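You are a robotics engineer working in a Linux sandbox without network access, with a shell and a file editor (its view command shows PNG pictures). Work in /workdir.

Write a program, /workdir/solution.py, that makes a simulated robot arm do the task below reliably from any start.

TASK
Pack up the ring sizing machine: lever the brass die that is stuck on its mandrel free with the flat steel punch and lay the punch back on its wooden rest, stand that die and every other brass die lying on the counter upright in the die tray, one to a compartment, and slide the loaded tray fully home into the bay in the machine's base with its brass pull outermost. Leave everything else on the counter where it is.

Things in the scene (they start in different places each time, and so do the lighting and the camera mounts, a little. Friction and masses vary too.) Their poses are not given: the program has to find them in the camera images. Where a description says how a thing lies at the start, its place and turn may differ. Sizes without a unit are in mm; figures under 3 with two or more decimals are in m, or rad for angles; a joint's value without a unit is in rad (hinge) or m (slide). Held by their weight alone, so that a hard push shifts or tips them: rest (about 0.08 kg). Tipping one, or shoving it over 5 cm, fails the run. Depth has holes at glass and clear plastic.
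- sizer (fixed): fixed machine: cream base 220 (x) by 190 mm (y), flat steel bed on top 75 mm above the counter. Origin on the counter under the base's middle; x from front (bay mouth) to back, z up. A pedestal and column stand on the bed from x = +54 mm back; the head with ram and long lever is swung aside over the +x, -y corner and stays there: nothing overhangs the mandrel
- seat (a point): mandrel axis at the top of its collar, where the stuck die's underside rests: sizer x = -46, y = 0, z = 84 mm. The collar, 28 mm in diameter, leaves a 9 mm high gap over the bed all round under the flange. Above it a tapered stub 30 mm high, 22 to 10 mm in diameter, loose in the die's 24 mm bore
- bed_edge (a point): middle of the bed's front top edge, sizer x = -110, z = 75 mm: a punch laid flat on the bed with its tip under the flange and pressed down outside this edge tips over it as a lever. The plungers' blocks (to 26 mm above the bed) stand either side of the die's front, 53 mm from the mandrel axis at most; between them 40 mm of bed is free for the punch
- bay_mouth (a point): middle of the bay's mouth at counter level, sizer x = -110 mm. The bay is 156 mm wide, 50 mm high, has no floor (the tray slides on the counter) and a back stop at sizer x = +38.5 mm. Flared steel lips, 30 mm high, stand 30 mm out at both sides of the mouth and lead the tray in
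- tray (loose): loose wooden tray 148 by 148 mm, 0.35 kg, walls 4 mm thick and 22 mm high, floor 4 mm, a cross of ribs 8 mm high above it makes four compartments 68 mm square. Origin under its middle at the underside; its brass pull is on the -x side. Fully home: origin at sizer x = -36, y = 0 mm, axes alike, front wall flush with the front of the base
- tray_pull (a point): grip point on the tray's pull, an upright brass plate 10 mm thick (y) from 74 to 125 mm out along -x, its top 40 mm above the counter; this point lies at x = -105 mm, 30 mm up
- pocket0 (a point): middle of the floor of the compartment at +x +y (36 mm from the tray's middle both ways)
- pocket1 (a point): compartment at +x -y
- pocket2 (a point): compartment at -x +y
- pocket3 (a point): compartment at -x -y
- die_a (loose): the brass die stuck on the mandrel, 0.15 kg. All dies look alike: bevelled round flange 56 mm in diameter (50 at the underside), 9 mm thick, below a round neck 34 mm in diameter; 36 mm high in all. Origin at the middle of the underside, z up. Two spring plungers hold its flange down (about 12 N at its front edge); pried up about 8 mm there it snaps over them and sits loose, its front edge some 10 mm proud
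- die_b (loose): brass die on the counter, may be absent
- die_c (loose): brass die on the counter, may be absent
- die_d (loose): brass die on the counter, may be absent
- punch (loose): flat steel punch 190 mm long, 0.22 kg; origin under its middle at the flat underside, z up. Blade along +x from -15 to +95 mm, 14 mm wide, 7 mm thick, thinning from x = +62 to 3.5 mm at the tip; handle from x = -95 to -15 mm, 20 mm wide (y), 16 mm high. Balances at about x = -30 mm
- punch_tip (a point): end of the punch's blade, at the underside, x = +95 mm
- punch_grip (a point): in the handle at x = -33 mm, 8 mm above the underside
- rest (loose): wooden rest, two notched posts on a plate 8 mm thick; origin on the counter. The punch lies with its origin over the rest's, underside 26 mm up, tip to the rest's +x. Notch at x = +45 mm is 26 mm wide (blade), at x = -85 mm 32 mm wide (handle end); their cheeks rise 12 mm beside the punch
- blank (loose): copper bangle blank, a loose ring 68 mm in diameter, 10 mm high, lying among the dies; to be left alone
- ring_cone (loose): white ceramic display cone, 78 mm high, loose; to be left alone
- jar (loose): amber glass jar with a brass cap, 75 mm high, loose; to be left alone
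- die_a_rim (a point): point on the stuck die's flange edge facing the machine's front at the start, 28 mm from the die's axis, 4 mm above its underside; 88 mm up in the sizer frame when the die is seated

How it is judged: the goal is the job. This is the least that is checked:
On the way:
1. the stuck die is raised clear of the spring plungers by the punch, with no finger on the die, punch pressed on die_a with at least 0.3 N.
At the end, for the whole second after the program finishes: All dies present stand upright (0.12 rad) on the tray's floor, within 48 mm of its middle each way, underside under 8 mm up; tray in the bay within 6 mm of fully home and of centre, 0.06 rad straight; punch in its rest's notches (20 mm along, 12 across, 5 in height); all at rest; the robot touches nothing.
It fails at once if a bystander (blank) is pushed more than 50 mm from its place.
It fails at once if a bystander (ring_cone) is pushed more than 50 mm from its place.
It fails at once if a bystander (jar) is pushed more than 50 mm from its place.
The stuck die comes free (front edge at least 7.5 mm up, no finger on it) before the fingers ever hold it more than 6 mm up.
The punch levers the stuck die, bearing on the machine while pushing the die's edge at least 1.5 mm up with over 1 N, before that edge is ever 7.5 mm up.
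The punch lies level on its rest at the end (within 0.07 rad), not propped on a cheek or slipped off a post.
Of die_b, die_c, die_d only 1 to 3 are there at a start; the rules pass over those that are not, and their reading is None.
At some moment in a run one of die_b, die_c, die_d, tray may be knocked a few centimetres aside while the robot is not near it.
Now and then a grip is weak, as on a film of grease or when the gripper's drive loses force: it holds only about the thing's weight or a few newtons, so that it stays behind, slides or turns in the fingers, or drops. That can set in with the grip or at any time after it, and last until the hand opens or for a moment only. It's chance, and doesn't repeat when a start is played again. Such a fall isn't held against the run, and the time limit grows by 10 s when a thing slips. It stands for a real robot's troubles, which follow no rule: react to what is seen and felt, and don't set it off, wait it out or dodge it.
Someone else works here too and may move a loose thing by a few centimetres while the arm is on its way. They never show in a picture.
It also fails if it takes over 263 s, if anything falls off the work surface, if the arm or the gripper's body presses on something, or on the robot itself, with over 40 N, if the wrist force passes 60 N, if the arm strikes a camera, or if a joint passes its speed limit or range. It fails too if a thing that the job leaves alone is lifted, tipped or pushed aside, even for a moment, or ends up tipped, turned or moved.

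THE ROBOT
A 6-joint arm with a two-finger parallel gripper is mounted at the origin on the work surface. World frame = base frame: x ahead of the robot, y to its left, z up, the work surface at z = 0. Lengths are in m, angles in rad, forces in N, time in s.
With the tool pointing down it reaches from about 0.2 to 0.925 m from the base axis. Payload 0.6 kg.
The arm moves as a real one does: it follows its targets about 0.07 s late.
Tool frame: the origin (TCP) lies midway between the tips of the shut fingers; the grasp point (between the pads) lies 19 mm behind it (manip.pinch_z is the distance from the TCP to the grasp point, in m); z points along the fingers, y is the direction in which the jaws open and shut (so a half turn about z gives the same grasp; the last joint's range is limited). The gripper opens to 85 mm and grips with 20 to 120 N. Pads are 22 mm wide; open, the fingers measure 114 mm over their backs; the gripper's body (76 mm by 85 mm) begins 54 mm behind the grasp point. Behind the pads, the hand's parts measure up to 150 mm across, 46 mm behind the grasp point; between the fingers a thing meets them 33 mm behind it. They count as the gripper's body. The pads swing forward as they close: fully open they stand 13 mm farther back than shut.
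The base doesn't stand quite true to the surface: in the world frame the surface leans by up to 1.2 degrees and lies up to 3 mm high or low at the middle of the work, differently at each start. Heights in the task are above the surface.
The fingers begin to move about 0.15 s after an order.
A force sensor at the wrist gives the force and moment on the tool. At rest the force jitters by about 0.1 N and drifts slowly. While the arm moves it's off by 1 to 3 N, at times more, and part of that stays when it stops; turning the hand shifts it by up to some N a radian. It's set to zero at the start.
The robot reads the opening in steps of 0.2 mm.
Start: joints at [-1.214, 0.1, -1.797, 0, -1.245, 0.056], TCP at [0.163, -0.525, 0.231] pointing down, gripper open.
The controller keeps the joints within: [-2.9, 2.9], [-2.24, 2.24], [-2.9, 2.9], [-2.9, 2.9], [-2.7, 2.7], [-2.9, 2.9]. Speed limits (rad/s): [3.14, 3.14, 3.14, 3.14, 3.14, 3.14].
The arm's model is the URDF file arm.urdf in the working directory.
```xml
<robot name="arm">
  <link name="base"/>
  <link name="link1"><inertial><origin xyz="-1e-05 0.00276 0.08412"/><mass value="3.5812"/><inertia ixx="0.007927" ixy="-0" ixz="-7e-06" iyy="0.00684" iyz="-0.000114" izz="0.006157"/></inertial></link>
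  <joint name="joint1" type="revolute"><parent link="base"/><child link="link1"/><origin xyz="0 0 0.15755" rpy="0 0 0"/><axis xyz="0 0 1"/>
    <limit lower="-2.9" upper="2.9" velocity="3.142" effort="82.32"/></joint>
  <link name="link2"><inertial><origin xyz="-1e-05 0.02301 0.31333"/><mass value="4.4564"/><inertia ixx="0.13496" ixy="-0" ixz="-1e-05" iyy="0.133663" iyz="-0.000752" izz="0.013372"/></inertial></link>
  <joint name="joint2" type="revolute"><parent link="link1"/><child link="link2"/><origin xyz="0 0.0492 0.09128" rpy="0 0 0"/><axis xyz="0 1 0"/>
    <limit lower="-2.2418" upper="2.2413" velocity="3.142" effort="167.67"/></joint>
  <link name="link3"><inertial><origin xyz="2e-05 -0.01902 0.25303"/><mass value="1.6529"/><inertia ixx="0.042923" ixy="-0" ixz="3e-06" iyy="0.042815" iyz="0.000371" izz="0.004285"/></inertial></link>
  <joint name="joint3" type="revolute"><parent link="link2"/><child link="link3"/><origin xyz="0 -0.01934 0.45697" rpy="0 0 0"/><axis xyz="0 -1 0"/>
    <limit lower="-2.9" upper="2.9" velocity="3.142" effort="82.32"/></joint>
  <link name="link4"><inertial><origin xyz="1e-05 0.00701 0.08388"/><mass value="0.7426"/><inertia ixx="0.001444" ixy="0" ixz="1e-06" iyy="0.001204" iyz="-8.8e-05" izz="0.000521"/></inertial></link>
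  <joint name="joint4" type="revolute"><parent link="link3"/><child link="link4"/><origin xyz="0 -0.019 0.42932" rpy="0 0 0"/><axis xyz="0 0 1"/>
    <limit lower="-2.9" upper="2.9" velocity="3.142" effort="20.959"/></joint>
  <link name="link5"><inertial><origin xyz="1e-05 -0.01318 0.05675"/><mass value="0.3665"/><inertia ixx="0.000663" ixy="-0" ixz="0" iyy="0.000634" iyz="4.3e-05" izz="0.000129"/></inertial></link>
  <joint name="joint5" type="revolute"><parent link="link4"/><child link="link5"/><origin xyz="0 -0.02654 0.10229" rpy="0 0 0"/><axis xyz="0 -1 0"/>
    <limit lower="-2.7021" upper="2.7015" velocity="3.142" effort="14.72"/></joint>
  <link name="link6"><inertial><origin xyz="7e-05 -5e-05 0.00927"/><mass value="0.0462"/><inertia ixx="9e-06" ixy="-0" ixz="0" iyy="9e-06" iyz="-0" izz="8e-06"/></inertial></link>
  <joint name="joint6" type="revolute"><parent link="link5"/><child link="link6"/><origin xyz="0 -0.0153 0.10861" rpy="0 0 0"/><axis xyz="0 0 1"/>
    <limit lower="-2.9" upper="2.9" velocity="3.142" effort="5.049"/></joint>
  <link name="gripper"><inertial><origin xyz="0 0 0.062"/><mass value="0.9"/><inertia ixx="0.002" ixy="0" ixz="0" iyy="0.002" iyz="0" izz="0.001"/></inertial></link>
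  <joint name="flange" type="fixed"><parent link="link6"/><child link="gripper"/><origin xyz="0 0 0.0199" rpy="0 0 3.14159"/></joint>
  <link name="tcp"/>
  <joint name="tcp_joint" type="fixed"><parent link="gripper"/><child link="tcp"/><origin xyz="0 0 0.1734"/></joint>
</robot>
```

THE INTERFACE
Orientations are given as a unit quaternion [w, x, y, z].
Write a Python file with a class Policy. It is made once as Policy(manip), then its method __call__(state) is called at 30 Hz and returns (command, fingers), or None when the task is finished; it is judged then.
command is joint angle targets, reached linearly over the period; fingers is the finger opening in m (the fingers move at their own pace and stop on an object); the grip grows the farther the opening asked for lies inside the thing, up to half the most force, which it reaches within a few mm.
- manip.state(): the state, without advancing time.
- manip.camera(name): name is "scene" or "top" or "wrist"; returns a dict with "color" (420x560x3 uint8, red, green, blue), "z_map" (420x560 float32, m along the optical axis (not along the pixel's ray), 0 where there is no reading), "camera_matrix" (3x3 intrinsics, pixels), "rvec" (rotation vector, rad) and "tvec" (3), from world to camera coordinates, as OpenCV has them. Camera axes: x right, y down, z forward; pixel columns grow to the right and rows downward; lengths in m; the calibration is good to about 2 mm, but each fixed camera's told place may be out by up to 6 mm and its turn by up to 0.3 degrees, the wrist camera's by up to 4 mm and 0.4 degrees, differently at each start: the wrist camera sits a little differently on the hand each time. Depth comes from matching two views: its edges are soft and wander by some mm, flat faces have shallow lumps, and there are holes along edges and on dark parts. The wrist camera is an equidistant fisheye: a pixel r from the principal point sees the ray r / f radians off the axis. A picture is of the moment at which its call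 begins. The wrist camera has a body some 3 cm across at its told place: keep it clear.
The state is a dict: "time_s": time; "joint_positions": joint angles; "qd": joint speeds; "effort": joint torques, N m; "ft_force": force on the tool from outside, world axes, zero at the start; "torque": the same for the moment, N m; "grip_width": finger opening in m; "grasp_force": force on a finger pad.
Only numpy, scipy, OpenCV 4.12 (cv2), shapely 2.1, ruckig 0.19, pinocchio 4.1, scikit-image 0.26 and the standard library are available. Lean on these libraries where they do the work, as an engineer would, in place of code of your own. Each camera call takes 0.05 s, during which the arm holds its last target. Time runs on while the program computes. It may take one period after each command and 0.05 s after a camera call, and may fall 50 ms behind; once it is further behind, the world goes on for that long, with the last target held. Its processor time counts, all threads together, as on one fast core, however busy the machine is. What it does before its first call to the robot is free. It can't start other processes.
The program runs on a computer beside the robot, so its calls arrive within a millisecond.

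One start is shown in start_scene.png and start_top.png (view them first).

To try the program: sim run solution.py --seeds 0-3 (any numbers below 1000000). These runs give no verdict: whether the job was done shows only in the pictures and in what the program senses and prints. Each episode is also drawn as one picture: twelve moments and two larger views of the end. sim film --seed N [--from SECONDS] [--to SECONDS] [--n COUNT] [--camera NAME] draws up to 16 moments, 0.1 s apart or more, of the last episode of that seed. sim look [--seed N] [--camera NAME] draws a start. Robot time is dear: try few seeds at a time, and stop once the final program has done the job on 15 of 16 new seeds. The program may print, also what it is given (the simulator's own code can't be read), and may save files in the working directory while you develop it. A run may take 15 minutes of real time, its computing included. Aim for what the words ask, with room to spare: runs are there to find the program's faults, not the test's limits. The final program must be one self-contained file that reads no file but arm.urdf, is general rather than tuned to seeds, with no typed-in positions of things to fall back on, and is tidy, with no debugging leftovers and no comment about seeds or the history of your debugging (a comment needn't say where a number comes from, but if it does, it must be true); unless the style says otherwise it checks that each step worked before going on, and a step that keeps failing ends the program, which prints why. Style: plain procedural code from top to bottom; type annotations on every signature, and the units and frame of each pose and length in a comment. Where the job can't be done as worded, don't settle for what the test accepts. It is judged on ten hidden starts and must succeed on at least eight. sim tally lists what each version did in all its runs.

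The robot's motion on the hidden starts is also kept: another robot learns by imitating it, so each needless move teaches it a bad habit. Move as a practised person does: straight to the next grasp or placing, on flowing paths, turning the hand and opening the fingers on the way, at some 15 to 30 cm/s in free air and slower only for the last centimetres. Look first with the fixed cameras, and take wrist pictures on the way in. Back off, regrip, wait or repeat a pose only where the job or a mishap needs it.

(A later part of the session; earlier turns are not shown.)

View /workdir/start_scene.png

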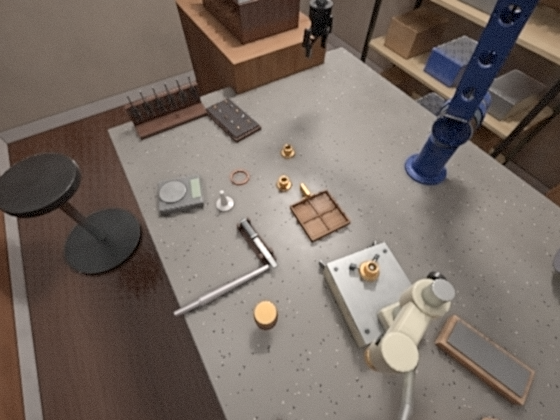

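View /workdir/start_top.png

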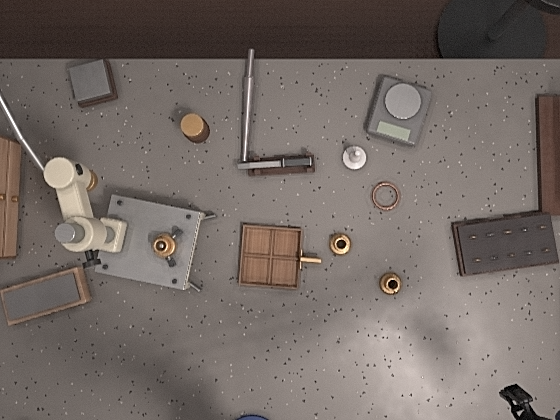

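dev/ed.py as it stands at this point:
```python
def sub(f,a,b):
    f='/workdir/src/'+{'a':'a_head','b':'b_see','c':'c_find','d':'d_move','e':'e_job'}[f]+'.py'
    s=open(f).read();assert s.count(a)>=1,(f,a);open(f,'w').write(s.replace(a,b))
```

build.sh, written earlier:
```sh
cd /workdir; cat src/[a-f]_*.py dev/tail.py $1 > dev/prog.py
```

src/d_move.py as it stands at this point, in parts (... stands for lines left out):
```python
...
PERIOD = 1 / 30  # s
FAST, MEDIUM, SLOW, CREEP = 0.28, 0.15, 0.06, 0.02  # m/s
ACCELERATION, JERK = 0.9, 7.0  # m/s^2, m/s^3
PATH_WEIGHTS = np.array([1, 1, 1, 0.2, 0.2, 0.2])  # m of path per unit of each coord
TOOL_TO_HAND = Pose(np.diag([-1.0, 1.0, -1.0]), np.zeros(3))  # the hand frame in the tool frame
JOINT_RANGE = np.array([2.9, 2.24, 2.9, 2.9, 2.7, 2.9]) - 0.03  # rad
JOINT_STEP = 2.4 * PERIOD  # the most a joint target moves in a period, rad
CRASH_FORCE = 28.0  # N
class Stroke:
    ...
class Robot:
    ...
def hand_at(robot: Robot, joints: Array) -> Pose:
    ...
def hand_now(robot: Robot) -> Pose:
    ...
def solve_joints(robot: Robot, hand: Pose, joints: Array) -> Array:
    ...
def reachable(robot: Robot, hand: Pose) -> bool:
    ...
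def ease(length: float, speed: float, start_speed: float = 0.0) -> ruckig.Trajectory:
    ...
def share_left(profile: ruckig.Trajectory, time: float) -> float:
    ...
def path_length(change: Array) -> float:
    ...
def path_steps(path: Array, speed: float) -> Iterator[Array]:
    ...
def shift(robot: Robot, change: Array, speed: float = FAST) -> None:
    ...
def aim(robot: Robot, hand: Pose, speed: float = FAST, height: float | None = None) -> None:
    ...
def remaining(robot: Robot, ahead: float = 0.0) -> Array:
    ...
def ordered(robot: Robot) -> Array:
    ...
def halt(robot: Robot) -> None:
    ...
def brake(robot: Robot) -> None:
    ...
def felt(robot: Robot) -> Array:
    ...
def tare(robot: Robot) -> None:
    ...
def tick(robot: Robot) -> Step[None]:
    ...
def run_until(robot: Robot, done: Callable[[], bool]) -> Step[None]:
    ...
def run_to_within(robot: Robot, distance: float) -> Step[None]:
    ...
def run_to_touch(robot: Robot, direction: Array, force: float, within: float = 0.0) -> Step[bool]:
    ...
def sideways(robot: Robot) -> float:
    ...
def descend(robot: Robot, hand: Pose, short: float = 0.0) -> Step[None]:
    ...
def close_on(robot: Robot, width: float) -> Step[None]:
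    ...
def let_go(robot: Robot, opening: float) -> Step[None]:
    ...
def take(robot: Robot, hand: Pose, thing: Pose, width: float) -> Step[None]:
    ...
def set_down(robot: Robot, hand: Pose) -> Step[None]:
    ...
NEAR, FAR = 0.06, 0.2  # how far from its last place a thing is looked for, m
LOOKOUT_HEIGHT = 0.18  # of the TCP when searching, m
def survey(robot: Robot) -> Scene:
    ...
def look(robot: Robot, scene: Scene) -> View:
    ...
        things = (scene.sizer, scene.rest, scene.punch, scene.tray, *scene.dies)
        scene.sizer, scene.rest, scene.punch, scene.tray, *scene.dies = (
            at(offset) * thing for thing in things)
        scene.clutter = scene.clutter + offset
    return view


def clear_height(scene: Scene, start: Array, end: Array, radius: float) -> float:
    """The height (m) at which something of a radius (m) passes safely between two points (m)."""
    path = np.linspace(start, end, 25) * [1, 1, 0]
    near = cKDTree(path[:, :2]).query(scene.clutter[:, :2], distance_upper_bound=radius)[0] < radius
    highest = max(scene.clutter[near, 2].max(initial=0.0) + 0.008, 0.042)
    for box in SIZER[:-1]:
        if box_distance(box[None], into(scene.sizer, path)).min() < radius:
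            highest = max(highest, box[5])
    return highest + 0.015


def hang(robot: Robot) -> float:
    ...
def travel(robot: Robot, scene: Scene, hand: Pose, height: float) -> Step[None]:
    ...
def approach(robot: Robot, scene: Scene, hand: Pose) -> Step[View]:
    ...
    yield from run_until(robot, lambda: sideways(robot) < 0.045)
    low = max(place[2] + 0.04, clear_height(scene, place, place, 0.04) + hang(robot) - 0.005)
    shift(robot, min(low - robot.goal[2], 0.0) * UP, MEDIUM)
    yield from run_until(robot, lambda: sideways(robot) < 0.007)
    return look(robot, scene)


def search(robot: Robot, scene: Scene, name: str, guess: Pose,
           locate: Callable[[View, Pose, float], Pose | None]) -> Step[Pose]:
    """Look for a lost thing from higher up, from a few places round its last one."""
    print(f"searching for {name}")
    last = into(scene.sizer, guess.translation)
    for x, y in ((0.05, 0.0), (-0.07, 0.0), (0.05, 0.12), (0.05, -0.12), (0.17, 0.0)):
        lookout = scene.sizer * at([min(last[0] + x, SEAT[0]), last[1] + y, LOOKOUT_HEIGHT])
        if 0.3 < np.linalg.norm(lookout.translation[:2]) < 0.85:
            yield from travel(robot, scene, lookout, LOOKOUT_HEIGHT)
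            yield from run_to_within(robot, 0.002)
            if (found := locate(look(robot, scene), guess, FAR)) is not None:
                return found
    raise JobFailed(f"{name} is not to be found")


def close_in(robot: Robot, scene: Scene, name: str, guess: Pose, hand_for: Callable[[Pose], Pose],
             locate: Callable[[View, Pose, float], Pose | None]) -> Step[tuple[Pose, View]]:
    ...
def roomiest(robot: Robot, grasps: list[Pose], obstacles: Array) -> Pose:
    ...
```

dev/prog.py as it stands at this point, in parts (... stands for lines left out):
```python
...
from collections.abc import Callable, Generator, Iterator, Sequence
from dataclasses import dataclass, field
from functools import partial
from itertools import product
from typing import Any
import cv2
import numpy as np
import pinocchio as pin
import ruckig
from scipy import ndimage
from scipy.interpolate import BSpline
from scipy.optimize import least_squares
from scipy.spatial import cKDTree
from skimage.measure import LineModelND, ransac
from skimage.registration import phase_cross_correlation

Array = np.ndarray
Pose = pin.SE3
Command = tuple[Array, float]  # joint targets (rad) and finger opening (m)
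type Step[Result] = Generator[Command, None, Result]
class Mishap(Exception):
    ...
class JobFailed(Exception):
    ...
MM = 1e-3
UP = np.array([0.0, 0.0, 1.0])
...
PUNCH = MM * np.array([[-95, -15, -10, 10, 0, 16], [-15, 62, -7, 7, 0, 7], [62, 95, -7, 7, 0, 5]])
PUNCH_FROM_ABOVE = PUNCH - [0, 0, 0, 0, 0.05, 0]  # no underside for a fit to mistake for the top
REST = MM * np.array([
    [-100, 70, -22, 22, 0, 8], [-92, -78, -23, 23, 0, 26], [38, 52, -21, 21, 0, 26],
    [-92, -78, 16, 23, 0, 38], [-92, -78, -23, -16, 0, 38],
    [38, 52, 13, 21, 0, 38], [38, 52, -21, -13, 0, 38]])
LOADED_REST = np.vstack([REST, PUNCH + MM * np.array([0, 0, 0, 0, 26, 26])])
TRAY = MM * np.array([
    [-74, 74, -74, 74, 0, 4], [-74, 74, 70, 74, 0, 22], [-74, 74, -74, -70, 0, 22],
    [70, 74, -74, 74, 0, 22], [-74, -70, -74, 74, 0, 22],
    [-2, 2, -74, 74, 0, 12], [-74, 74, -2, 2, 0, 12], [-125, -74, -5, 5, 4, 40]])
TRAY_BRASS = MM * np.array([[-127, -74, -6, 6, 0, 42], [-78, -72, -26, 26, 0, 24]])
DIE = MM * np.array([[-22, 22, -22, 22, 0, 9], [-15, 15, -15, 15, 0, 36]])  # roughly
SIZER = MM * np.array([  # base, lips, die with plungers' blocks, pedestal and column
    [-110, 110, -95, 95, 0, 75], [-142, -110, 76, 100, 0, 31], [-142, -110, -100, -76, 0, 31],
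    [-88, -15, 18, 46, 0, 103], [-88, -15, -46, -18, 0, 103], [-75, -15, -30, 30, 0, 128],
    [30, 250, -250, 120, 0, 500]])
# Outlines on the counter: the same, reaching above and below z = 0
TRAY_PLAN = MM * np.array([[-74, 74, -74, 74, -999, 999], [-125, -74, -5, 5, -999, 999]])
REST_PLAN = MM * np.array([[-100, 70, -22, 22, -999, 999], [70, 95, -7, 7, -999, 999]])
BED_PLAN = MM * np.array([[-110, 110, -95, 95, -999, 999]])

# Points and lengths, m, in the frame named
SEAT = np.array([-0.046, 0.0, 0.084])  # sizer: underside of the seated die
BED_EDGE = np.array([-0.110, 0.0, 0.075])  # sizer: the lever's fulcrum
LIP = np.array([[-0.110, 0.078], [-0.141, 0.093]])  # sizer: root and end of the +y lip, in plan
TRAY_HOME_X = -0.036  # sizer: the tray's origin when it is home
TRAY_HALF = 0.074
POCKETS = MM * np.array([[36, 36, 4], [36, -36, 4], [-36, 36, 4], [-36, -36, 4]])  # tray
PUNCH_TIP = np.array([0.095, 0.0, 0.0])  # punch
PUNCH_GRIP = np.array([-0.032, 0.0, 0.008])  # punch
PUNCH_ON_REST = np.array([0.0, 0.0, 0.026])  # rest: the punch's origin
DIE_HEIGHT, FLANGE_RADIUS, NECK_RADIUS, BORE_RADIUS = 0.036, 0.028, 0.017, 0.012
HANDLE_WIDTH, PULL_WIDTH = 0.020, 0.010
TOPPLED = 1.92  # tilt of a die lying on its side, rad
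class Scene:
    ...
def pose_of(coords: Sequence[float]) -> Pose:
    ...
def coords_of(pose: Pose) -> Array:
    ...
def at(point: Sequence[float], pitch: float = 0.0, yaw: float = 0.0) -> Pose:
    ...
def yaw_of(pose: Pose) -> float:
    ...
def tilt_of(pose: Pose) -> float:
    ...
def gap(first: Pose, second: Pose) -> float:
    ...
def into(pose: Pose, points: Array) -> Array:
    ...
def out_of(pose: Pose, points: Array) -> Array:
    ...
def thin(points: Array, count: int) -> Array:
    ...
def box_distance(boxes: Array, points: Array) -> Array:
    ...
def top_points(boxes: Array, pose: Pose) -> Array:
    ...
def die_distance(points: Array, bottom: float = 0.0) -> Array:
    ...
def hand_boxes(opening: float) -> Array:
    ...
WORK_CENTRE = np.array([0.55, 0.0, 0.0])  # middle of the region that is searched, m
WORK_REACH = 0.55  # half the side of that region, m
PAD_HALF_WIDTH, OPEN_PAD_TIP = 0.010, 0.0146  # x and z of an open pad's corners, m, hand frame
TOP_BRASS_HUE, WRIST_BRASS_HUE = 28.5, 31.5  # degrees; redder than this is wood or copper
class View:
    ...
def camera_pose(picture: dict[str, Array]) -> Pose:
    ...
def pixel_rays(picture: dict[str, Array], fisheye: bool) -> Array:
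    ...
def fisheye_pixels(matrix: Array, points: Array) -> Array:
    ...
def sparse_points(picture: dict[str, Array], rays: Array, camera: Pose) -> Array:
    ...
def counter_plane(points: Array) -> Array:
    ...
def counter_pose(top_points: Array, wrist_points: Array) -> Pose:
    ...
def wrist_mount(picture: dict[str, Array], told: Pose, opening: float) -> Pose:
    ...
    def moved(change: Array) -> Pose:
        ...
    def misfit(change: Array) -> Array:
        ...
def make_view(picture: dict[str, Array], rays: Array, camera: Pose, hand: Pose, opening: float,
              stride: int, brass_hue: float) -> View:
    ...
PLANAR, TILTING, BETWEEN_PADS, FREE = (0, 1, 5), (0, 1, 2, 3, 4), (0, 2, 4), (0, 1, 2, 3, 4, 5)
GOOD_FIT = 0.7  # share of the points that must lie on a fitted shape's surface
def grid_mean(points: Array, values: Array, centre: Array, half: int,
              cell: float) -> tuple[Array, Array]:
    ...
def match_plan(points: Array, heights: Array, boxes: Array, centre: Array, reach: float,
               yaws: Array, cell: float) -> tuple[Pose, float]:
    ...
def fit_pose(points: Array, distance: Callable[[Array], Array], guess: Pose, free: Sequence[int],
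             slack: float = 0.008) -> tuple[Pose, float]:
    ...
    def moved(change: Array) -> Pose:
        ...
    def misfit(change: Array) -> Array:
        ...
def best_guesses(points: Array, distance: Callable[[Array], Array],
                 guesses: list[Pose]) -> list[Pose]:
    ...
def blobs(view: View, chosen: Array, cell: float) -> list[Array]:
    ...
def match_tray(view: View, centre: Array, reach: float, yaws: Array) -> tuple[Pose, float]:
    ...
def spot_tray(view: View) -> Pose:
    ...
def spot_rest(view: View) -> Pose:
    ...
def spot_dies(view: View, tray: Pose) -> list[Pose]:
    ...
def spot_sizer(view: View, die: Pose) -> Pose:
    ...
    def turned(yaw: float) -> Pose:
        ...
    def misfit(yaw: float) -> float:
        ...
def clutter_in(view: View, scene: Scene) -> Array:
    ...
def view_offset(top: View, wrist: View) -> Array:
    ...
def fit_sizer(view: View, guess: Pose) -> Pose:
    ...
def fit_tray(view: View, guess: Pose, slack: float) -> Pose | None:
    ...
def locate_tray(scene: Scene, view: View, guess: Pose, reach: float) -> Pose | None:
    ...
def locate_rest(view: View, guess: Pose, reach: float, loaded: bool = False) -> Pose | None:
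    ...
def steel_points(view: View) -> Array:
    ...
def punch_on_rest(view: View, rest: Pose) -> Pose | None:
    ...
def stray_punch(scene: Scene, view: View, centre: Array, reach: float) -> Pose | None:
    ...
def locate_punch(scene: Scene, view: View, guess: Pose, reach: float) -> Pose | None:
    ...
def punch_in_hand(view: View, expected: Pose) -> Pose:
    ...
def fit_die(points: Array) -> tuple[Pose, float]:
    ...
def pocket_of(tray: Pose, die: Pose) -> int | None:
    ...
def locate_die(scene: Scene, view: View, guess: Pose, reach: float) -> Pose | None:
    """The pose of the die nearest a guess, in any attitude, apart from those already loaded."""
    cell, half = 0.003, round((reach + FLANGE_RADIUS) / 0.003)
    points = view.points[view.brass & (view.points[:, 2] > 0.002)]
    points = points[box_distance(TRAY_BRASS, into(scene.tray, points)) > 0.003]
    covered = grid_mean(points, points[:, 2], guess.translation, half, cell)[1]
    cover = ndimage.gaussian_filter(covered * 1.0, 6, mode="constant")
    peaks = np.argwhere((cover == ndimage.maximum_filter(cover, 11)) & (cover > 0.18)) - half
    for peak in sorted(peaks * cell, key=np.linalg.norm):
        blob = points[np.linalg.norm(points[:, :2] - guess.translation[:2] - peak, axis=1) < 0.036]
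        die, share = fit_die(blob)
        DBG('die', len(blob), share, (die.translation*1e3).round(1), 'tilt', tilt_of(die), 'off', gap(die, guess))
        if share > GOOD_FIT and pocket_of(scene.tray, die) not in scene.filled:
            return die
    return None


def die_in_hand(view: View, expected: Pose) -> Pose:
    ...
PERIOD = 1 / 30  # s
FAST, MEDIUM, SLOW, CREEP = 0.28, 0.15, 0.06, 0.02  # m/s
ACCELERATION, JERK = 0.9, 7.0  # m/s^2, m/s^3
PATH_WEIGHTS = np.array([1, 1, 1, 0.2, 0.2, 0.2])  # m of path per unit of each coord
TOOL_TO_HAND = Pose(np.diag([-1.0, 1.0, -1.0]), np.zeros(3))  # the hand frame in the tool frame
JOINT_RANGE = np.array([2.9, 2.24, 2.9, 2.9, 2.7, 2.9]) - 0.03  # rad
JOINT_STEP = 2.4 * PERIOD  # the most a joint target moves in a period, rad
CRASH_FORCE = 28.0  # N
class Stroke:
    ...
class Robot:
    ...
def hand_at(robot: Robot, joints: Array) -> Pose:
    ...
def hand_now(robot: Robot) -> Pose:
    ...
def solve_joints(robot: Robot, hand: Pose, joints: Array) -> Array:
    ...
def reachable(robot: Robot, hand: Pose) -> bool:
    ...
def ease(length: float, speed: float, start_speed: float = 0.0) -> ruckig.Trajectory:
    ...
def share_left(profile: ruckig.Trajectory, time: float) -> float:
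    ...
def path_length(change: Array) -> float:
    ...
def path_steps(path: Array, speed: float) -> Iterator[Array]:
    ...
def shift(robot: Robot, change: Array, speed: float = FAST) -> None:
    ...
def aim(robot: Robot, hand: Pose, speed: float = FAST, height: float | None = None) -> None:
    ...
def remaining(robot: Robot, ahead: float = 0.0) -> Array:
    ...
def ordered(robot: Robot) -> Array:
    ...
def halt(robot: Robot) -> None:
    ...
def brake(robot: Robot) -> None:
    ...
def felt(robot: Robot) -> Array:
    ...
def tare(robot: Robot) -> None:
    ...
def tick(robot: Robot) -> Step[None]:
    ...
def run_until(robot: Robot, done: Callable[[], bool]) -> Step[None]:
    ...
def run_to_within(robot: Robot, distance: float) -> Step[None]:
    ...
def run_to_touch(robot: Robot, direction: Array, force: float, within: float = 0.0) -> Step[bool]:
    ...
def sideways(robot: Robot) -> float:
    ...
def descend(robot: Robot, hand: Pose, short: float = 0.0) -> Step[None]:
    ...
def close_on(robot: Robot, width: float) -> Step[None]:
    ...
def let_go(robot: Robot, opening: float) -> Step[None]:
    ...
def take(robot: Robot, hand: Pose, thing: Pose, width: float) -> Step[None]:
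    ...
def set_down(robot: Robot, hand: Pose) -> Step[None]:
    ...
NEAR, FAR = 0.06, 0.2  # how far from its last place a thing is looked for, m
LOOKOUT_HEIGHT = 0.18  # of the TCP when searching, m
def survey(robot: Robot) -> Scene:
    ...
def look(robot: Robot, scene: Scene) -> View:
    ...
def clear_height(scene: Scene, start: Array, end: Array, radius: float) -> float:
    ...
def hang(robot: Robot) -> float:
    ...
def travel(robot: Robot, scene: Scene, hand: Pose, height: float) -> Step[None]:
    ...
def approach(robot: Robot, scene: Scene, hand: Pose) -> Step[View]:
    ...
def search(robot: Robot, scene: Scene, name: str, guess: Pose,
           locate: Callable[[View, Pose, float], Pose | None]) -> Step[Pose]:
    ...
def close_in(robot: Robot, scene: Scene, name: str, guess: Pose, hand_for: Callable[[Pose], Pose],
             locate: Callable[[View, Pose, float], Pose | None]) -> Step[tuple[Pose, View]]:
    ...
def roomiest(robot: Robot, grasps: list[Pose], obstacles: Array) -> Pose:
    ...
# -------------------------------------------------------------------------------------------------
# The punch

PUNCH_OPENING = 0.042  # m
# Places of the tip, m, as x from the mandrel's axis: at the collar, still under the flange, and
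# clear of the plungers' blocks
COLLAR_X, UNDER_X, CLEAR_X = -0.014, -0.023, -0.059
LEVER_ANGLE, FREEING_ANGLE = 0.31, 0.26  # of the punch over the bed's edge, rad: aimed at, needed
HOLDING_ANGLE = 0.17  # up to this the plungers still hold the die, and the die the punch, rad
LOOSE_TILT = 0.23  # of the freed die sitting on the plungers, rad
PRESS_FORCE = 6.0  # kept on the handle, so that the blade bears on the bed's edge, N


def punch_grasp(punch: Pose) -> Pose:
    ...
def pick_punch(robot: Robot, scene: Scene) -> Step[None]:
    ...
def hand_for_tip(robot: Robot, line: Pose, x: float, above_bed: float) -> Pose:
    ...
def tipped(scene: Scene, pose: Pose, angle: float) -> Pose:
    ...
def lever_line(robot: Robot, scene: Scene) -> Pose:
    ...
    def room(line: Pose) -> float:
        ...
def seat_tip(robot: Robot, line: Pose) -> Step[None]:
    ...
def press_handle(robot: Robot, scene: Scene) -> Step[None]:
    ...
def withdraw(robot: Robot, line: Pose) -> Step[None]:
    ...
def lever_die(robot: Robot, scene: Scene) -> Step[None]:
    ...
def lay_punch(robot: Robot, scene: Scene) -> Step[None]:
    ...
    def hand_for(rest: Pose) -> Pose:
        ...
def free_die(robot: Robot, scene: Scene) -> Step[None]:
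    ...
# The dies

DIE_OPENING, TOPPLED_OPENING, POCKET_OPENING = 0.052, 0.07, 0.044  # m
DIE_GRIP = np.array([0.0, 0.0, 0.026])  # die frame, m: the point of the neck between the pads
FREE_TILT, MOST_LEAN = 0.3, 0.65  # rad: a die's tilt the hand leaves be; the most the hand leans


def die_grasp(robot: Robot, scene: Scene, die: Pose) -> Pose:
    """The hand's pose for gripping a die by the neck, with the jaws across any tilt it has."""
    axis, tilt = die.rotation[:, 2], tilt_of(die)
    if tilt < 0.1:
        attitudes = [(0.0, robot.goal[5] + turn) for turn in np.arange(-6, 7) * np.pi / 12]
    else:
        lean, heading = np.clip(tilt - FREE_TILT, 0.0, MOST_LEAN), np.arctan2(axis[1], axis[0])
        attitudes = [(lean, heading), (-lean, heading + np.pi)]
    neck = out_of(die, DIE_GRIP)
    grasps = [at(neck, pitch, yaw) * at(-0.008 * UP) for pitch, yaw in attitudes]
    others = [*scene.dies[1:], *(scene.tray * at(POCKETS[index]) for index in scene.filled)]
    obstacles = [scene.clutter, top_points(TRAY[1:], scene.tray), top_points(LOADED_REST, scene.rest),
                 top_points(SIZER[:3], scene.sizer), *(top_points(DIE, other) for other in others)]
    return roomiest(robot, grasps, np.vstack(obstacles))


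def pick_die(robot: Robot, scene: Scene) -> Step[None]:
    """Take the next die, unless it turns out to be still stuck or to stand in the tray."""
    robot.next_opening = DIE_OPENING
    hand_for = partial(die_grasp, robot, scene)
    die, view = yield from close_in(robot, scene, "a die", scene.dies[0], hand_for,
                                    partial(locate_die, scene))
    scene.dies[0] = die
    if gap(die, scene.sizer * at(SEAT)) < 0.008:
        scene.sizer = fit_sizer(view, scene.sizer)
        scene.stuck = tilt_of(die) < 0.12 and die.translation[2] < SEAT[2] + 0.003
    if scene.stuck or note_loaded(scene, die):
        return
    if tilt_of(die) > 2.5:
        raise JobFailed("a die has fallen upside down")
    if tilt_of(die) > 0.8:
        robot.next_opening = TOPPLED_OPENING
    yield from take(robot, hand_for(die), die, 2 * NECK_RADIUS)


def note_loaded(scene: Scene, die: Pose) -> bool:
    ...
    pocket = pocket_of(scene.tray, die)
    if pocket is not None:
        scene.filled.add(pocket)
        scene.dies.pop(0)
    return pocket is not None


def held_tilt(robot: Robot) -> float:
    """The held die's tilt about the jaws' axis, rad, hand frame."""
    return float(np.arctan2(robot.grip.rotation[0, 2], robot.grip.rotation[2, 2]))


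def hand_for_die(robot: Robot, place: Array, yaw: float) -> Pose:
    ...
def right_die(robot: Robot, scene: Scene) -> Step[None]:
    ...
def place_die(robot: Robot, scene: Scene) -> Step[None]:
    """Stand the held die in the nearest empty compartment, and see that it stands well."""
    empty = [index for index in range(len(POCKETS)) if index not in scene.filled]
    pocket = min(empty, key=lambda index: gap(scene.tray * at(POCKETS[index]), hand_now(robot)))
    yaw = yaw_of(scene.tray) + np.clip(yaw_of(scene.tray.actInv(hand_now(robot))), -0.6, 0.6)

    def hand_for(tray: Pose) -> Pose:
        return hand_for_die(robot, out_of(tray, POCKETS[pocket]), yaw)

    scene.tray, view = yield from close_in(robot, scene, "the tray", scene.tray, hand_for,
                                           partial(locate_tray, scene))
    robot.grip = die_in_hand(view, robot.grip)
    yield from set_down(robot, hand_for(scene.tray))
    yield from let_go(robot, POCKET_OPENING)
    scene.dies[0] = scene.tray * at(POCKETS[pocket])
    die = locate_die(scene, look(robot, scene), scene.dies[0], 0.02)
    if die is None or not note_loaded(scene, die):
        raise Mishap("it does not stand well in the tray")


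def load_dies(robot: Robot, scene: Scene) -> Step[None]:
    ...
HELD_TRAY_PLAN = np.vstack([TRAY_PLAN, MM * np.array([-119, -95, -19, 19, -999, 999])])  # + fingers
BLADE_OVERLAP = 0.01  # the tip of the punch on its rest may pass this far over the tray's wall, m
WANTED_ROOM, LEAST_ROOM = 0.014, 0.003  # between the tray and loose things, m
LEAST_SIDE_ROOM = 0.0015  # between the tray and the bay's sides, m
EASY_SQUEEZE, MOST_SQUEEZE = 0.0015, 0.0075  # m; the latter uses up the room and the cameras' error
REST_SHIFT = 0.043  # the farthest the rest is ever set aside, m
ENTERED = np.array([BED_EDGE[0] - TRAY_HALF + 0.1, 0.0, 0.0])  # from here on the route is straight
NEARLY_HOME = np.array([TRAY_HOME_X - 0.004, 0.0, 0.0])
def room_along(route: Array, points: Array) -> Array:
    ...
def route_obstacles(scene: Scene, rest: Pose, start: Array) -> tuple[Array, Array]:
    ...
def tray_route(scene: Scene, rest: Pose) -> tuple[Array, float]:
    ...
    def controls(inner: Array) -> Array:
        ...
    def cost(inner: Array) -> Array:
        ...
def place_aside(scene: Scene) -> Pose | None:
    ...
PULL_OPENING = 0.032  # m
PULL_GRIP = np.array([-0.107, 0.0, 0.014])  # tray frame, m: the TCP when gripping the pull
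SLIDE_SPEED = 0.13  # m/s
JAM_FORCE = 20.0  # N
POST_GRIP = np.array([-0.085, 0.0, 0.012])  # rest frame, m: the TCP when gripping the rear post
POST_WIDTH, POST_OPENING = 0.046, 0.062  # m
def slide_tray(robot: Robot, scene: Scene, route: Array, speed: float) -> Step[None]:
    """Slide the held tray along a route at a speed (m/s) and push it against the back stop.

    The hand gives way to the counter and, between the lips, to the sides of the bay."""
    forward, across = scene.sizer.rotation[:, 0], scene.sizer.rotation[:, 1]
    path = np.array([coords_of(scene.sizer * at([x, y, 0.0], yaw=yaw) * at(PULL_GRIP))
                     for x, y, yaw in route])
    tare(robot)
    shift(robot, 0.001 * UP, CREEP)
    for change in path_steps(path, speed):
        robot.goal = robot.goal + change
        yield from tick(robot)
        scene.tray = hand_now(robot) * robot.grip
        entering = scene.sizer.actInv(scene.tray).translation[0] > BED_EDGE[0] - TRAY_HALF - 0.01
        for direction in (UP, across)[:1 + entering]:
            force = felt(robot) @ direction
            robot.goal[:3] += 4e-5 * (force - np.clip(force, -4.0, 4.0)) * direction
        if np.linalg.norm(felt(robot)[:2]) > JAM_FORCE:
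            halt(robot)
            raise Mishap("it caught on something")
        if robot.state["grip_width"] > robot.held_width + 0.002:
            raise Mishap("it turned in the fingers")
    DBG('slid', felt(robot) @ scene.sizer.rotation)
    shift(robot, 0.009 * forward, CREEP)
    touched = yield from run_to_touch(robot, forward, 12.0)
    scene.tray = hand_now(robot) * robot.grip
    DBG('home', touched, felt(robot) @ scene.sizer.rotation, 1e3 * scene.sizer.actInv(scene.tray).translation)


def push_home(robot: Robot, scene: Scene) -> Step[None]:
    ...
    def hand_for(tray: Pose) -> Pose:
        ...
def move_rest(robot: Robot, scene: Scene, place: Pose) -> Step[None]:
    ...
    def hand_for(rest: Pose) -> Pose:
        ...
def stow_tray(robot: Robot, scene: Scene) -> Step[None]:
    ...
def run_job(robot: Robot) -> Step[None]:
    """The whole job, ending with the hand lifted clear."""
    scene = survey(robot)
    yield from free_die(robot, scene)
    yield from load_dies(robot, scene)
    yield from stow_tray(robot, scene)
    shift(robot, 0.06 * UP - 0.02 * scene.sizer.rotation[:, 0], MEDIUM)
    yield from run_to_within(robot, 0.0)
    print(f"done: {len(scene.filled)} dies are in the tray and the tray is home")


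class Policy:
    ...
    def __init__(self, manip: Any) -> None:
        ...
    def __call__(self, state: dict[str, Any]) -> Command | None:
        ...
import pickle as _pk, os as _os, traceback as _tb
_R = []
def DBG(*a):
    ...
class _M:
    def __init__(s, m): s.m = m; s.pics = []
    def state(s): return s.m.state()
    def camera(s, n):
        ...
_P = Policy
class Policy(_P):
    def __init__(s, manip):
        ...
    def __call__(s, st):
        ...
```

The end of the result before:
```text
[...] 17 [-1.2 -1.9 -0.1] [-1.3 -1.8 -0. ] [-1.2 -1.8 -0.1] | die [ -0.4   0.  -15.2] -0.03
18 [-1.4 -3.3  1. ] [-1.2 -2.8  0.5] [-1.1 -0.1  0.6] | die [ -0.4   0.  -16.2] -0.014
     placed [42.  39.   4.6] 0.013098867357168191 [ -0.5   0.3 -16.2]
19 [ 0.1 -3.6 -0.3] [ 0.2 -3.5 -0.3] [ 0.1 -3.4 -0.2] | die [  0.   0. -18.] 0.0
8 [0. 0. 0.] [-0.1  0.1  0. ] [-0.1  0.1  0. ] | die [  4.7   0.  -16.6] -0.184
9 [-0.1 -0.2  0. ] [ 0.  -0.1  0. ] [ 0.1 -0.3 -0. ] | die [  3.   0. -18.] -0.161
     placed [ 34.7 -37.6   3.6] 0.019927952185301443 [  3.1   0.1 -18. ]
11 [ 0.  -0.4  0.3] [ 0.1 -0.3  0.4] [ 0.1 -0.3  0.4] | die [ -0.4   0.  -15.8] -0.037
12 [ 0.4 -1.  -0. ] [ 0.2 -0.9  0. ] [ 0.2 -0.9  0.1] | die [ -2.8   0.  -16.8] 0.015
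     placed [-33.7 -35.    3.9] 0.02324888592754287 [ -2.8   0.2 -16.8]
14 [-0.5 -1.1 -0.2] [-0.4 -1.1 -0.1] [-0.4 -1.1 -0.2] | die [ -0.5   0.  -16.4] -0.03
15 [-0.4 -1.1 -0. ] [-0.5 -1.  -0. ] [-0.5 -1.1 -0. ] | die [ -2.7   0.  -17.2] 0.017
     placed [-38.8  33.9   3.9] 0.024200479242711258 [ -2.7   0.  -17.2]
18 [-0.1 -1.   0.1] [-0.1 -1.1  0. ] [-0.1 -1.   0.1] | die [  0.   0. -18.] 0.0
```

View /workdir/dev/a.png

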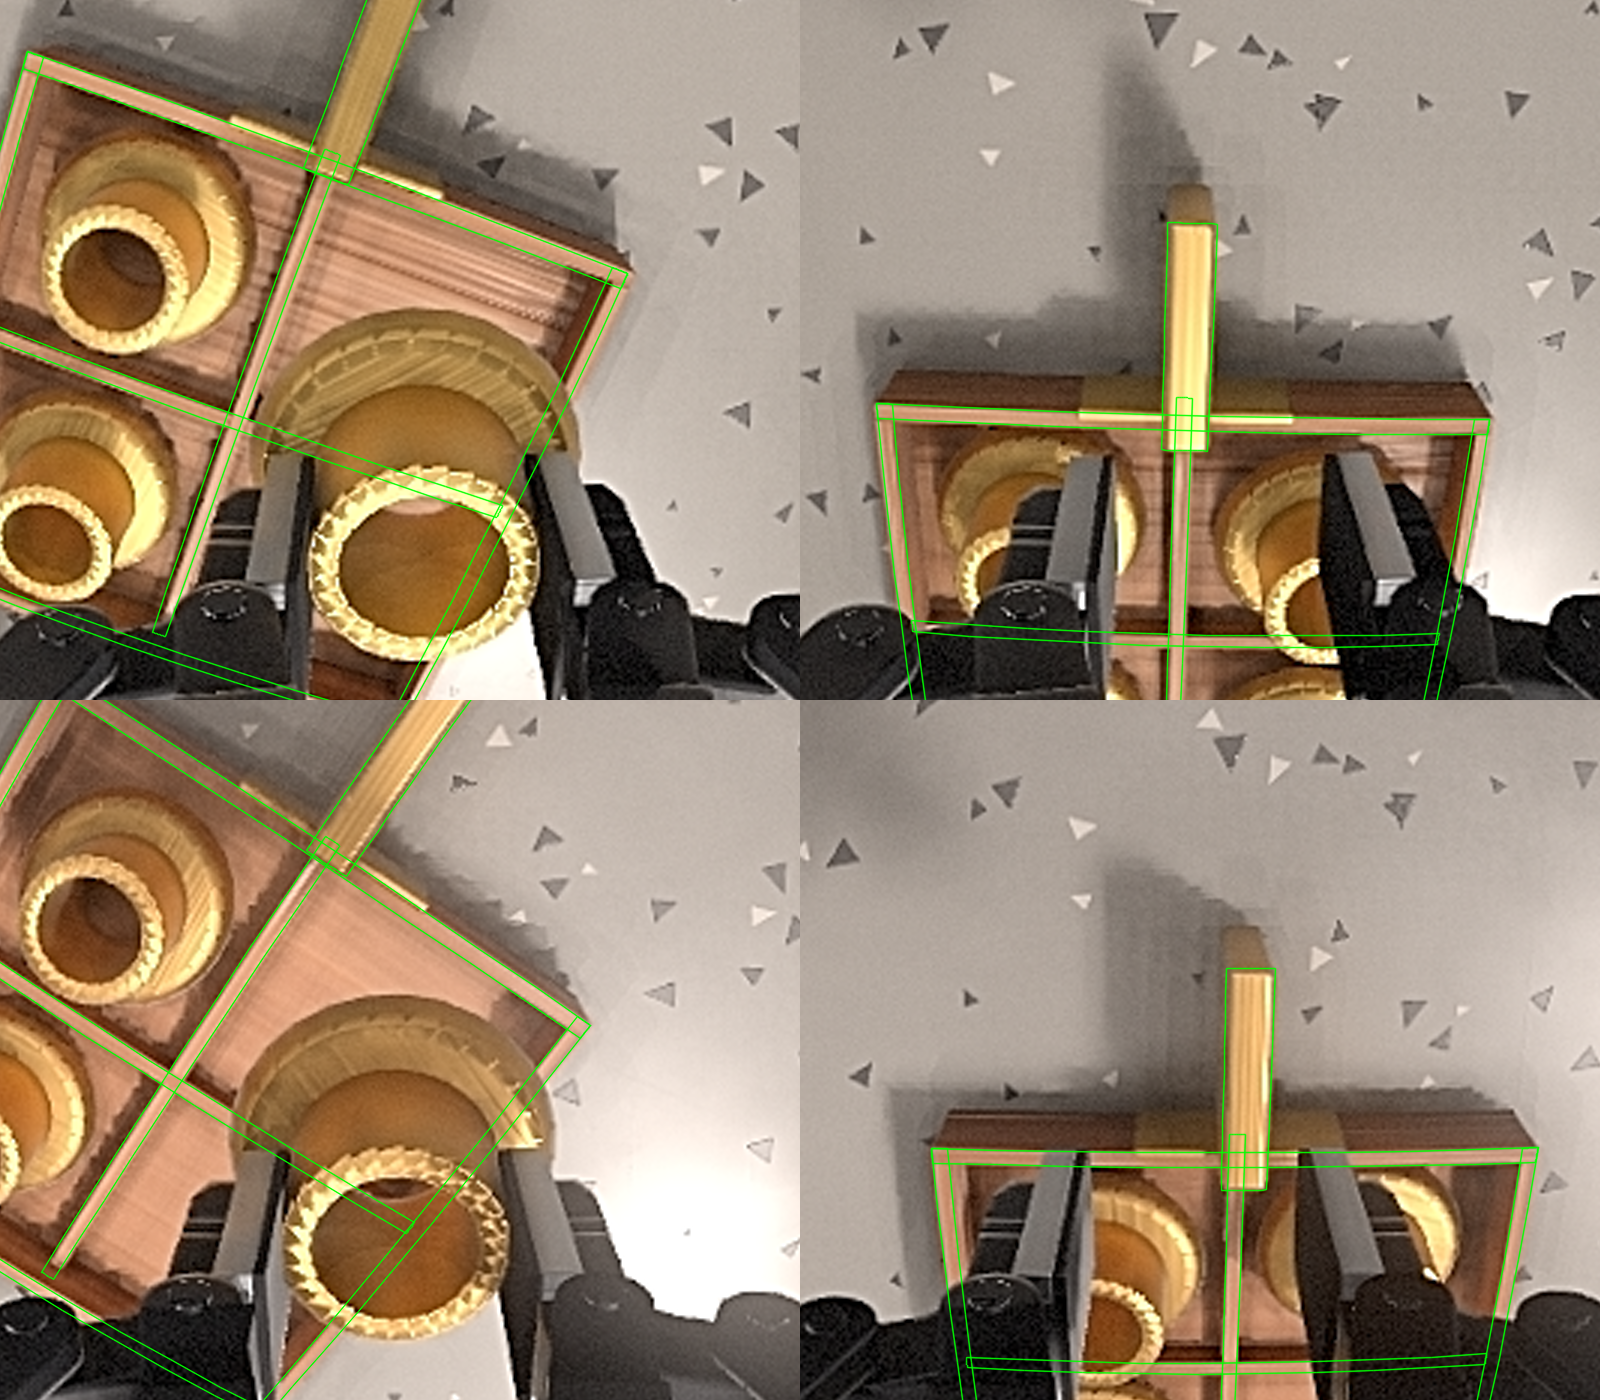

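```bash
cd /workdir; python - <<'E'
import sys;sys.path.insert(0,'dev')
from ed import sub
s=open('src/d_move.py').read()
a=s.index('def clear_height');b=s.index('def search(')
s=s[:a]+'''def safe_heights(robot: Robot, scene: Scene, places: Array) -> Array:
    """The TCP heights (m) at which the fingers and their load pass safely over places (m)."""
    radius = 0.042  # of the fingers and their load, m
    tall = scene.clutter[scene.clutter[:, 2] > 0.035]
    near = cdist(places[:, :2], tall[:, :2]) < radius
    highest = (near * (tall[:, 2] + 0.008)).max(axis=1, initial=0.042)  # or the punch on its rest
    on_counter = into(scene.sizer, places * [1, 1, 0])
    for box in SIZER[:-1]:
        outline = box[None] * [1, 1, 1, 1, 0, 1]
        highest = np.maximum(highest, box[5] * (box_distance(outline, on_counter) < radius))
    hang = max(-robot.grip.translation[2], 0.0) + 0.003 if robot.held_width else 0.0
    return highest + hang + 0.012


def travel(robot: Robot, scene: Scene, hand: Pose, height: float) -> Step[None]:
    """Set off on an arc to over a pose, at least at a TCP height (m). The hand starts sideways as
    soon as its rise will clear all on the way, and empty fingers then take their next opening."""
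    start = ordered(robot)
    change = (coords_of(hand) - start) * [1, 1, 0, 1, 1, 1]
    speed = FAST if height - start[2] < 0.11 else 0.8 * FAST  # a long rise adds its own speed
    profile = ease(path_length(change), speed)
    times = np.linspace(0.0, profile.duration, 40)
    covered = np.outer([1 - share_left(profile, time) for time in times], change)
    safe = safe_heights(robot, scene, start[:3] + covered[:, :3])
    height = max(height, safe.max())
    safe[np.linalg.norm(covered * PATH_WEIGHTS, axis=1) < 0.004] = 0.0
    if height > robot.goal[2]:
        shift(robot, (height - robot.goal[2]) * UP, 0.8 * FAST)
    yield from run_until(robot, lambda: all(robot.goal[2] - remaining(robot, time)[2] > low - 0.008
                                            for time, low in zip(times, safe)))
    aim(robot, hand, speed, height)
    if not robot.held_width:
        robot.opening = robot.next_opening


def approach(robot: Robot, scene: Scene, hand: Pose) -> Step[View]:
    """Arc over and part way down toward a pose, and take a wrist picture on the way in."""
    place = hand.translation
    yield from travel(robot, scene, hand, place[2] + 0.085)
    yield from run_until(robot, lambda: sideways(robot) < 0.045)
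    low = max(place[2] + 0.04, safe_heights(robot, scene, place[None])[0])
    shift(robot, min(low - robot.goal[2], 0.0) * UP, MEDIUM)
    yield from run_until(robot, lambda: sideways(robot) < 0.007)
    return look(robot, scene)


'''+s[b:]
open('src/d_move.py','w').write(s)
sub('a','from skimage.measure','from scipy.spatial.distance import cdist\nfrom skimage.measure')
sub('e','= 0.31, 0.26','= 0.36, 0.3')
sub('e','''    axis, tilt = die.rotation[:, 2], tilt_of(die)
    if tilt < 0.1:
        attitudes = [(0.0, robot.goal[5] + turn) for turn in np.arange(-6, 7) * np.pi / 12]
    else:
        lean, heading = np.clip(tilt - FREE_TILT, 0.0, MOST_LEAN), np.arctan2(axis[1], axis[0])
        attitudes = [(lean, heading), (-lean, heading + np.pi)]
    neck = out_of(die, DIE_GRIP)
    grasps = [at(neck, pitch, yaw) * at(-0.008 * UP) for pitch, yaw in attitudes]
''','''    axis, neck = die.rotation[:, 2], out_of(die, DIE_GRIP)
    if on_mandrel(scene, die):  # square to the machine, which keeps the hand off its column
        return at(neck - 0.008 * UP, yaw=yaw_of(scene.sizer))
    heading = np.arctan2(axis[1], axis[0])
    grasps = []
    for yaw in (*(robot.goal[5] + np.arange(-6, 7) * np.pi / 12), heading, heading + np.pi):
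        along, across, upward = axis @ at([0, 0, 0], yaw=yaw).rotation
        tilt = np.arctan2(along, upward)
        lean = np.sign(tilt) * np.clip(abs(tilt) - FREE_TILT, 0.0, MOST_LEAN)
        if abs(across) < 0.08:
            grasps.append(at(neck, lean, yaw) * at(-0.008 * UP))
''')
sub('e','''def die_grasp(''','''def on_mandrel(scene: Scene, die: Pose) -> bool:
    """Whether a die sits on the mandrel, stuck or loose."""
    return gap(die, scene.sizer * at(SEAT)) < 0.01 and tilt_of(die) < 0.5


def die_grasp(''')
sub('e','''                 top_points(SIZER[:3], scene.sizer), *(top''','''                 top_points(np.vstack([SIZER[:-1], COLUMN_FRONT]), scene.sizer),
                 *(top''')
sub('a','# Outlines on the counter','''COLUMN_FRONT = MM * np.array([[35, 55, -45, 45, 0, top] for top in range(100, 300, 20)])  # sizer
# Outlines on the counter''')
sub('e','''    if gap(die, scene.sizer * at(SEAT)) < 0.008:
        scene.sizer = fit_sizer(view, scene.sizer)
        scene.stuck = tilt_of(die) < 0.12 and die.translation[2] < SEAT[2] + 0.003
''','''    if on_mandrel(scene, die):
        scene.sizer = fit_sizer(view, scene.sizer)
        backward, _, _ = scene.sizer.actInv(die).rotation[:, 2]
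        DBG('loose', scene.sizer.actInv(die).rotation[:, 2], scene.sizer.actInv(die).translation * 1e3)
        scene.stuck = backward < 0.1 and die.translation[2] < SEAT[2] + 0.004
''')
sub('e','''    """Stand the held die in the nearest empty compartment, and see that it stands well."""
    empty = [index for index in range(len(POCKETS)) if index not in scene.filled]
    pocket = min(empty, key=lambda index: gap(scene.tray * at(POCKETS[index]), hand_now(robot)))
''','''    """Stand the held die in an empty compartment, and see that it stands well. The row by the
    pull is filled first, so that the loaded dies are in the picture when the last one goes in."""
    empty = [index for index in range(len(POCKETS)) if index not in scene.filled]
    pocket = min(empty, key=lambda index: (POCKETS[index, 0],
                                           gap(scene.tray * at(POCKETS[index]), hand_now(robot))))
''')
sub('e','''    die = locate_die(scene, look(robot, scene), scene.dies[0], 0.02)
''','''    die = locate_die(scene, look(robot, scene), scene.dies[0], 0.025)
    if len(scene.dies) == 1:
        recheck_loaded(scene, view)
''')
sub('e','''def held_tilt(''','''def recheck_loaded(scene: Scene, view: View) -> None:
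    """Put back on the list any loaded die that a picture shows to have been knocked askew."""
    for pocket in sorted(scene.filled):
        scene.filled.remove(pocket)
        die = locate_die(scene, view, scene.tray * at(POCKETS[pocket]), 0.025)
        if die is None or pocket_of(scene.tray, die) == pocket:
            scene.filled.add(pocket)
        else:
            print("a die no longer stands well in the tray")
            scene.dies.append(die)


def held_tilt(''')
sub('c','''    for peak in sorted(peaks * cell, key=np.linalg.norm):
''','''    for peak in sorted(peaks[np.linalg.norm(peaks, axis=1) < reach / cell] * cell, key=np.linalg.norm):
''')
sub('c','''    points = view.points[view.brass & (view.points[:, 2] > 0.002)]
''','''    points = view.points[view.brass & (view.points[:, 2] > 0.002)]
''')
sub('e','run_to_touch(robot, forward, 12.0)','run_to_touch(robot, forward, 10.0)')
sub('e','''    shift(robot, 0.06 * UP - 0.02 * scene.sizer.rotation[:, 0], MEDIUM)''','''    shift(robot, max(0.07 - robot.goal[2], 0.0) * UP, MEDIUM)''')
E
sh dev/build.sh; cat > dev/f.sh <<'E'
grep -vE "\] (mount|spot|offset|match tray|fit tray|rest |punch on rest|survey)" | cut -c1-170
E
sim run dev/prog.py --seeds 2-4 | tee dev/last.txt | sh dev/f.sh
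```

```text
seed 2: ran (39.84 s, 0.39 s of it while the program computed)
  peaks (forces smoothed over 0.04 s; joint_speed as a share of its limit): {'wrist_N': 19.13, 'joint_speed': 0.43}; upsets: ['tray was moved 19 mm at 2.4 s']
  printed:
    [6.08] punch in hand 0.9938 1931 [-0.4  1.5  0.9]
    [7.22] collar True [-13.8849   0.0624   1.897 ]
    [7.49] bed True [-14.0783  -0.6964  -0.3017]
    [9.39] punch in hand 0.9984 1922 [  0.3   0.2 -13.2]
    [9.39] levered 0.373 -17.4326 [-1.4947 -1.923   6.3002]
    [11.68] punch in hand 0.9984 1907 [-0.3 -0.2 12.5]
    [12.59] set down 0.857
    [14.31] die 1110 0.9505 [465.3 121.3  87.7] tilt 0.2433 off 0.0023
    [14.31] sizer 244 0.8484 [-0.4 -2.5] -0.0093
    [14.31] loose [ 0.2409 -0.0048  0.9705] [-44.8976  -0.045   87.7015]
    [16.96] die in hand 0.9812 1704 [  0.4   0.4 -15.2]
    [18.21] set down 0.9812
    [18.41] die 1407 0.9801 [ 524.9 -161.8    4. ] tilt 0.0049 off 0.0008
    [19.66] die 926 0.9741 [ 669.5 -208.     0.2] tilt 0.0053 off 0.0013
    [21.64] die in hand 0.9844 1540 [0.3 1.5 9.8]
    [22.59] set down 0.8541
    [22.79] die 1159 0.9845 [ 587.3 -198.8    4.2] tilt 0.0072 off 0.0008
    [23.74] die 921 0.9598 [ 528.3 -316.9    0.3] tilt 0.004 off 0.0017
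    [25.96] die in hand 0.9907 1501 [ 0.2  1.2 -4.9]
    [26.88] set down 1.0455
    [27.07] die 1211 0.9868 [ 622.9 -136.9    4.4] tilt 0.0072 off 0.0009
    [28.52] die 942 0.966 [ 405.9 -304.3    0.2] tilt 0.0102 off 0.0022
    [30.94] die in hand 0.9907 1508 [0.  0.7 1.8]
    [31.89] set down 0.6147
    [32.09] die 1298 0.9923 [ 562.  -101.1    4.4] tilt 0.0106 off 0.0007
    [32.09] die 631 0.9588 [ 622.6 -138.8    4.1] tilt 0.0222 off 0.001
    [32.09] die 899 0.6016 [ 544.5 -123.9   86.4] tilt 2.0155 off 0.0438
    [32.09] die 767 0.9557 [ 586.1 -200.5    4.3] tilt 0.0102 off 0.0008
    [32.09] route [-0.284  -0.1684 -0.3044] sides 0.0033 loose 1.0 squeeze 0.0
    [34.26] route [-0.2831 -0.1697 -0.3034] sides 0.0033 loose 1.0 squeeze 0.0
    [37.16] slid [ 0.0401  0.1791 -3.9437]
    [37.59] home True [-10.1641  -2.2137  -1.8421] [-35.257   -0.3797  -0.2   ]
    [37.79] tray error 0.8816 -0.4951
    done: 4 dies are in the tray and the tray is home
    data/run_102583.pkl
seed 3: ran (29.45 s, 0.33 s of it while the program computed)
  peaks (forces smoothed over 0.04 s; joint_speed as a share of its limit): {'wrist_N': 13.22, 'joint_speed': 0.31}; upsets: ['tray was moved 25 mm at 1.7 s']
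  printed:
    [5.28] punch in hand 1.0 1885 [ 0.4  0.4 -0.7]
    [6.50] collar True [-12.814   -0.0975   2.0944]
    [6.83] bed True [-13.0701  -0.7741  -1.4474]
    [8.73] punch in hand 0.9968 1860 [  1.2   1.  -19.2]
    [8.73] levered 0.3786 -16.0082 [-1.1919 -1.742   5.7984]
    [10.68] punch in hand 0.9969 1942 [-1.6 -1.2 20.8]
    [11.70] set down -0.8158
    [13.58] die 1022 0.9315 [493.9 142.7  87. ] tilt 0.2297 off 0.001
    [13.58] sizer 282 0.844 [ 0.1 -0.6] -0.0167
    [13.58] loose [ 0.2275 -0.0089  0.9737] [-45.1162  -0.1296  86.964 ]
    [16.37] die in hand 0.9702 1910 [  0.3   0.3 -13.5]
    [17.68] set down -0.3714
    [17.88] die 1631 0.9755 [ 406.6 -148.9    3.7] tilt 0.0125 off 0.0018
    [19.17] die 967 0.9679 [ 518.3 -335.4   -0.1] tilt 0.0019 off 0.0015
    [21.35] die in hand 0.9765 1703 [ 0.1  0.1 -5.4]
    [22.40] set down -0.6901
    [22.60] die 1454 0.9766 [ 478.6 -161.5    3.7] tilt 0.014 off 0.0012
    [22.60] die 723 0.9585 [ 407.6 -147.8    3.7] tilt 0.0244 off 0.0013
    [22.60] route [-0.3088  0.0213 -0.1073] sides 0.0034 loose 1.0 squeeze 0.0
    [24.40] route [-0.3092  0.0211 -0.1063] sides 0.0033 loose 1.0 squeeze 0.0
    [26.80] slid [-0.4651 -0.2476 -3.6481]
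    [27.23] home True [-12.1091  -1.6819  -2.4068] [-36.0007  -0.2824   0.0407]
    [27.43] tray error -0.5977 -4.1303
    done: 2 dies are in the tray and the tray is home
    data/run_81009.pkl
seed 4: ran (42.82 s, 0.42 s of it while the program computed)
  peaks (forces smoothed over 0.04 s; joint_speed as a share of its limit): {'wrist_N': 10.54, 'joint_speed': 0.28}
  printed:
    [5.08] punch in hand 0.9952 1865 [-0.3  1.7  4.2]
    [6.33] collar True [-12.1663   0.0001   1.9127]
    [6.60] bed True [-12.3379  -0.6613  -0.1462]
    [8.50] punch in hand 0.9967 1845 [ -0.2   0.1 -24.7]
    [8.50] levered 0.3842 -17.0405 [-0.6691 -1.0682  5.6518]
    [10.18] punch in hand 1.0 1866 [ 0.  0. 23.]
    [11.07] set down 1.4356
    [12.98] die 1016 0.9616 [629.4 191.3  88. ] tilt 0.2368 off 0.0023
    [12.98] sizer 248 0.8105 [1.  0.2] 0.0004
    [12.98] loose [0.2346 0.0002 0.9721] [-44.7413  -0.0776  88.0001]
    [15.43] die in hand 0.9644 1798 [-0.1  1.1  1.8]
    [16.72] set down 1.3742
    [16.92] die 1649 0.9855 [531.4 -39.4   4.5] tilt 0.0099 off 0.0014
    [17.90] die 981 0.9613 [ 550.7 -175.7    0.3] tilt 0.0065 off 0.0021
    [20.02] die in hand 0.9785 1583 [-0.1  1.7 -7.2]
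    [20.93] set down 1.0197
    [21.13] die 1424 0.9747 [461.4 -43.6   4.4] tilt 0.0078 off 0.0015
    [22.55] die 958 0.9593 [ 536.7 -297.5    0.5] tilt 0.0062 off 0.0018
    [25.23] die in hand 0.9839 1494 [ 0.   1.9 -2.1]
    [26.18] set down 1.1973
    [26.38] die 1431 0.9679 [528.4  29.7   4.3] tilt 0.0057 off 0.0013
    [28.30] die 951 0.959 [ 432.1 -371.7    0.3] tilt 0.0047 off 0.0032
    [31.22] die in hand 0.9826 1609 [-0.3  1.8 -0.5]
    [32.20] set down 0.0543
    [32.40] die 1484 0.9892 [457.8  26.8   4.4] tilt 0.0022 off 0.0013
    [32.40] die 654 0.9572 [529.   28.5   4.4] tilt 0.0094 off 0.0018
    [32.40] die 1288 0.9861 [455.3  15.   91.5] tilt 0.0698 off 0.0593
    a die no longer stands well in the tray
    [32.40] die 774 0.9651 [531.9 -41.7   4.5] tilt 0.008 off 0.0005
    [32.85] die 1230 0.9837 [457.9  26.9   4.4] tilt 0.0011 off 0.0122
    [32.85] die 1316 0.959 [461.1 -44.6   4.3] tilt 0.0075 off 0.0599
    [32.85] room 0.0003
    [32.85] route [-0.2548  0.1158  0.1286] sides 0.0011 loose 0.0042 squeeze 0.0004
    [34.77] route [-0.2532  0.1158  0.1244] sides 0.0011 loose 0.004 squeeze 0.0004
    [40.07] slid [ 0.0513  1.1722 -3.4999]
    [40.60] home True [-10.3181  -0.6806  -2.0733] [-34.4553  -0.5463   0.0294]
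    [40.80] tray error 0.7868 -2.0997
    done: 4 dies are in the tray and the tray is home
    data/run_80534.pkl
seed 2 drawn, picture: /workdir/pics/film_43_2.png
seed 3 drawn, picture: /workdir/pics/film_43_3.png
seed 4 drawn, picture: /workdir/pics/film_43_4.png
3 run
```

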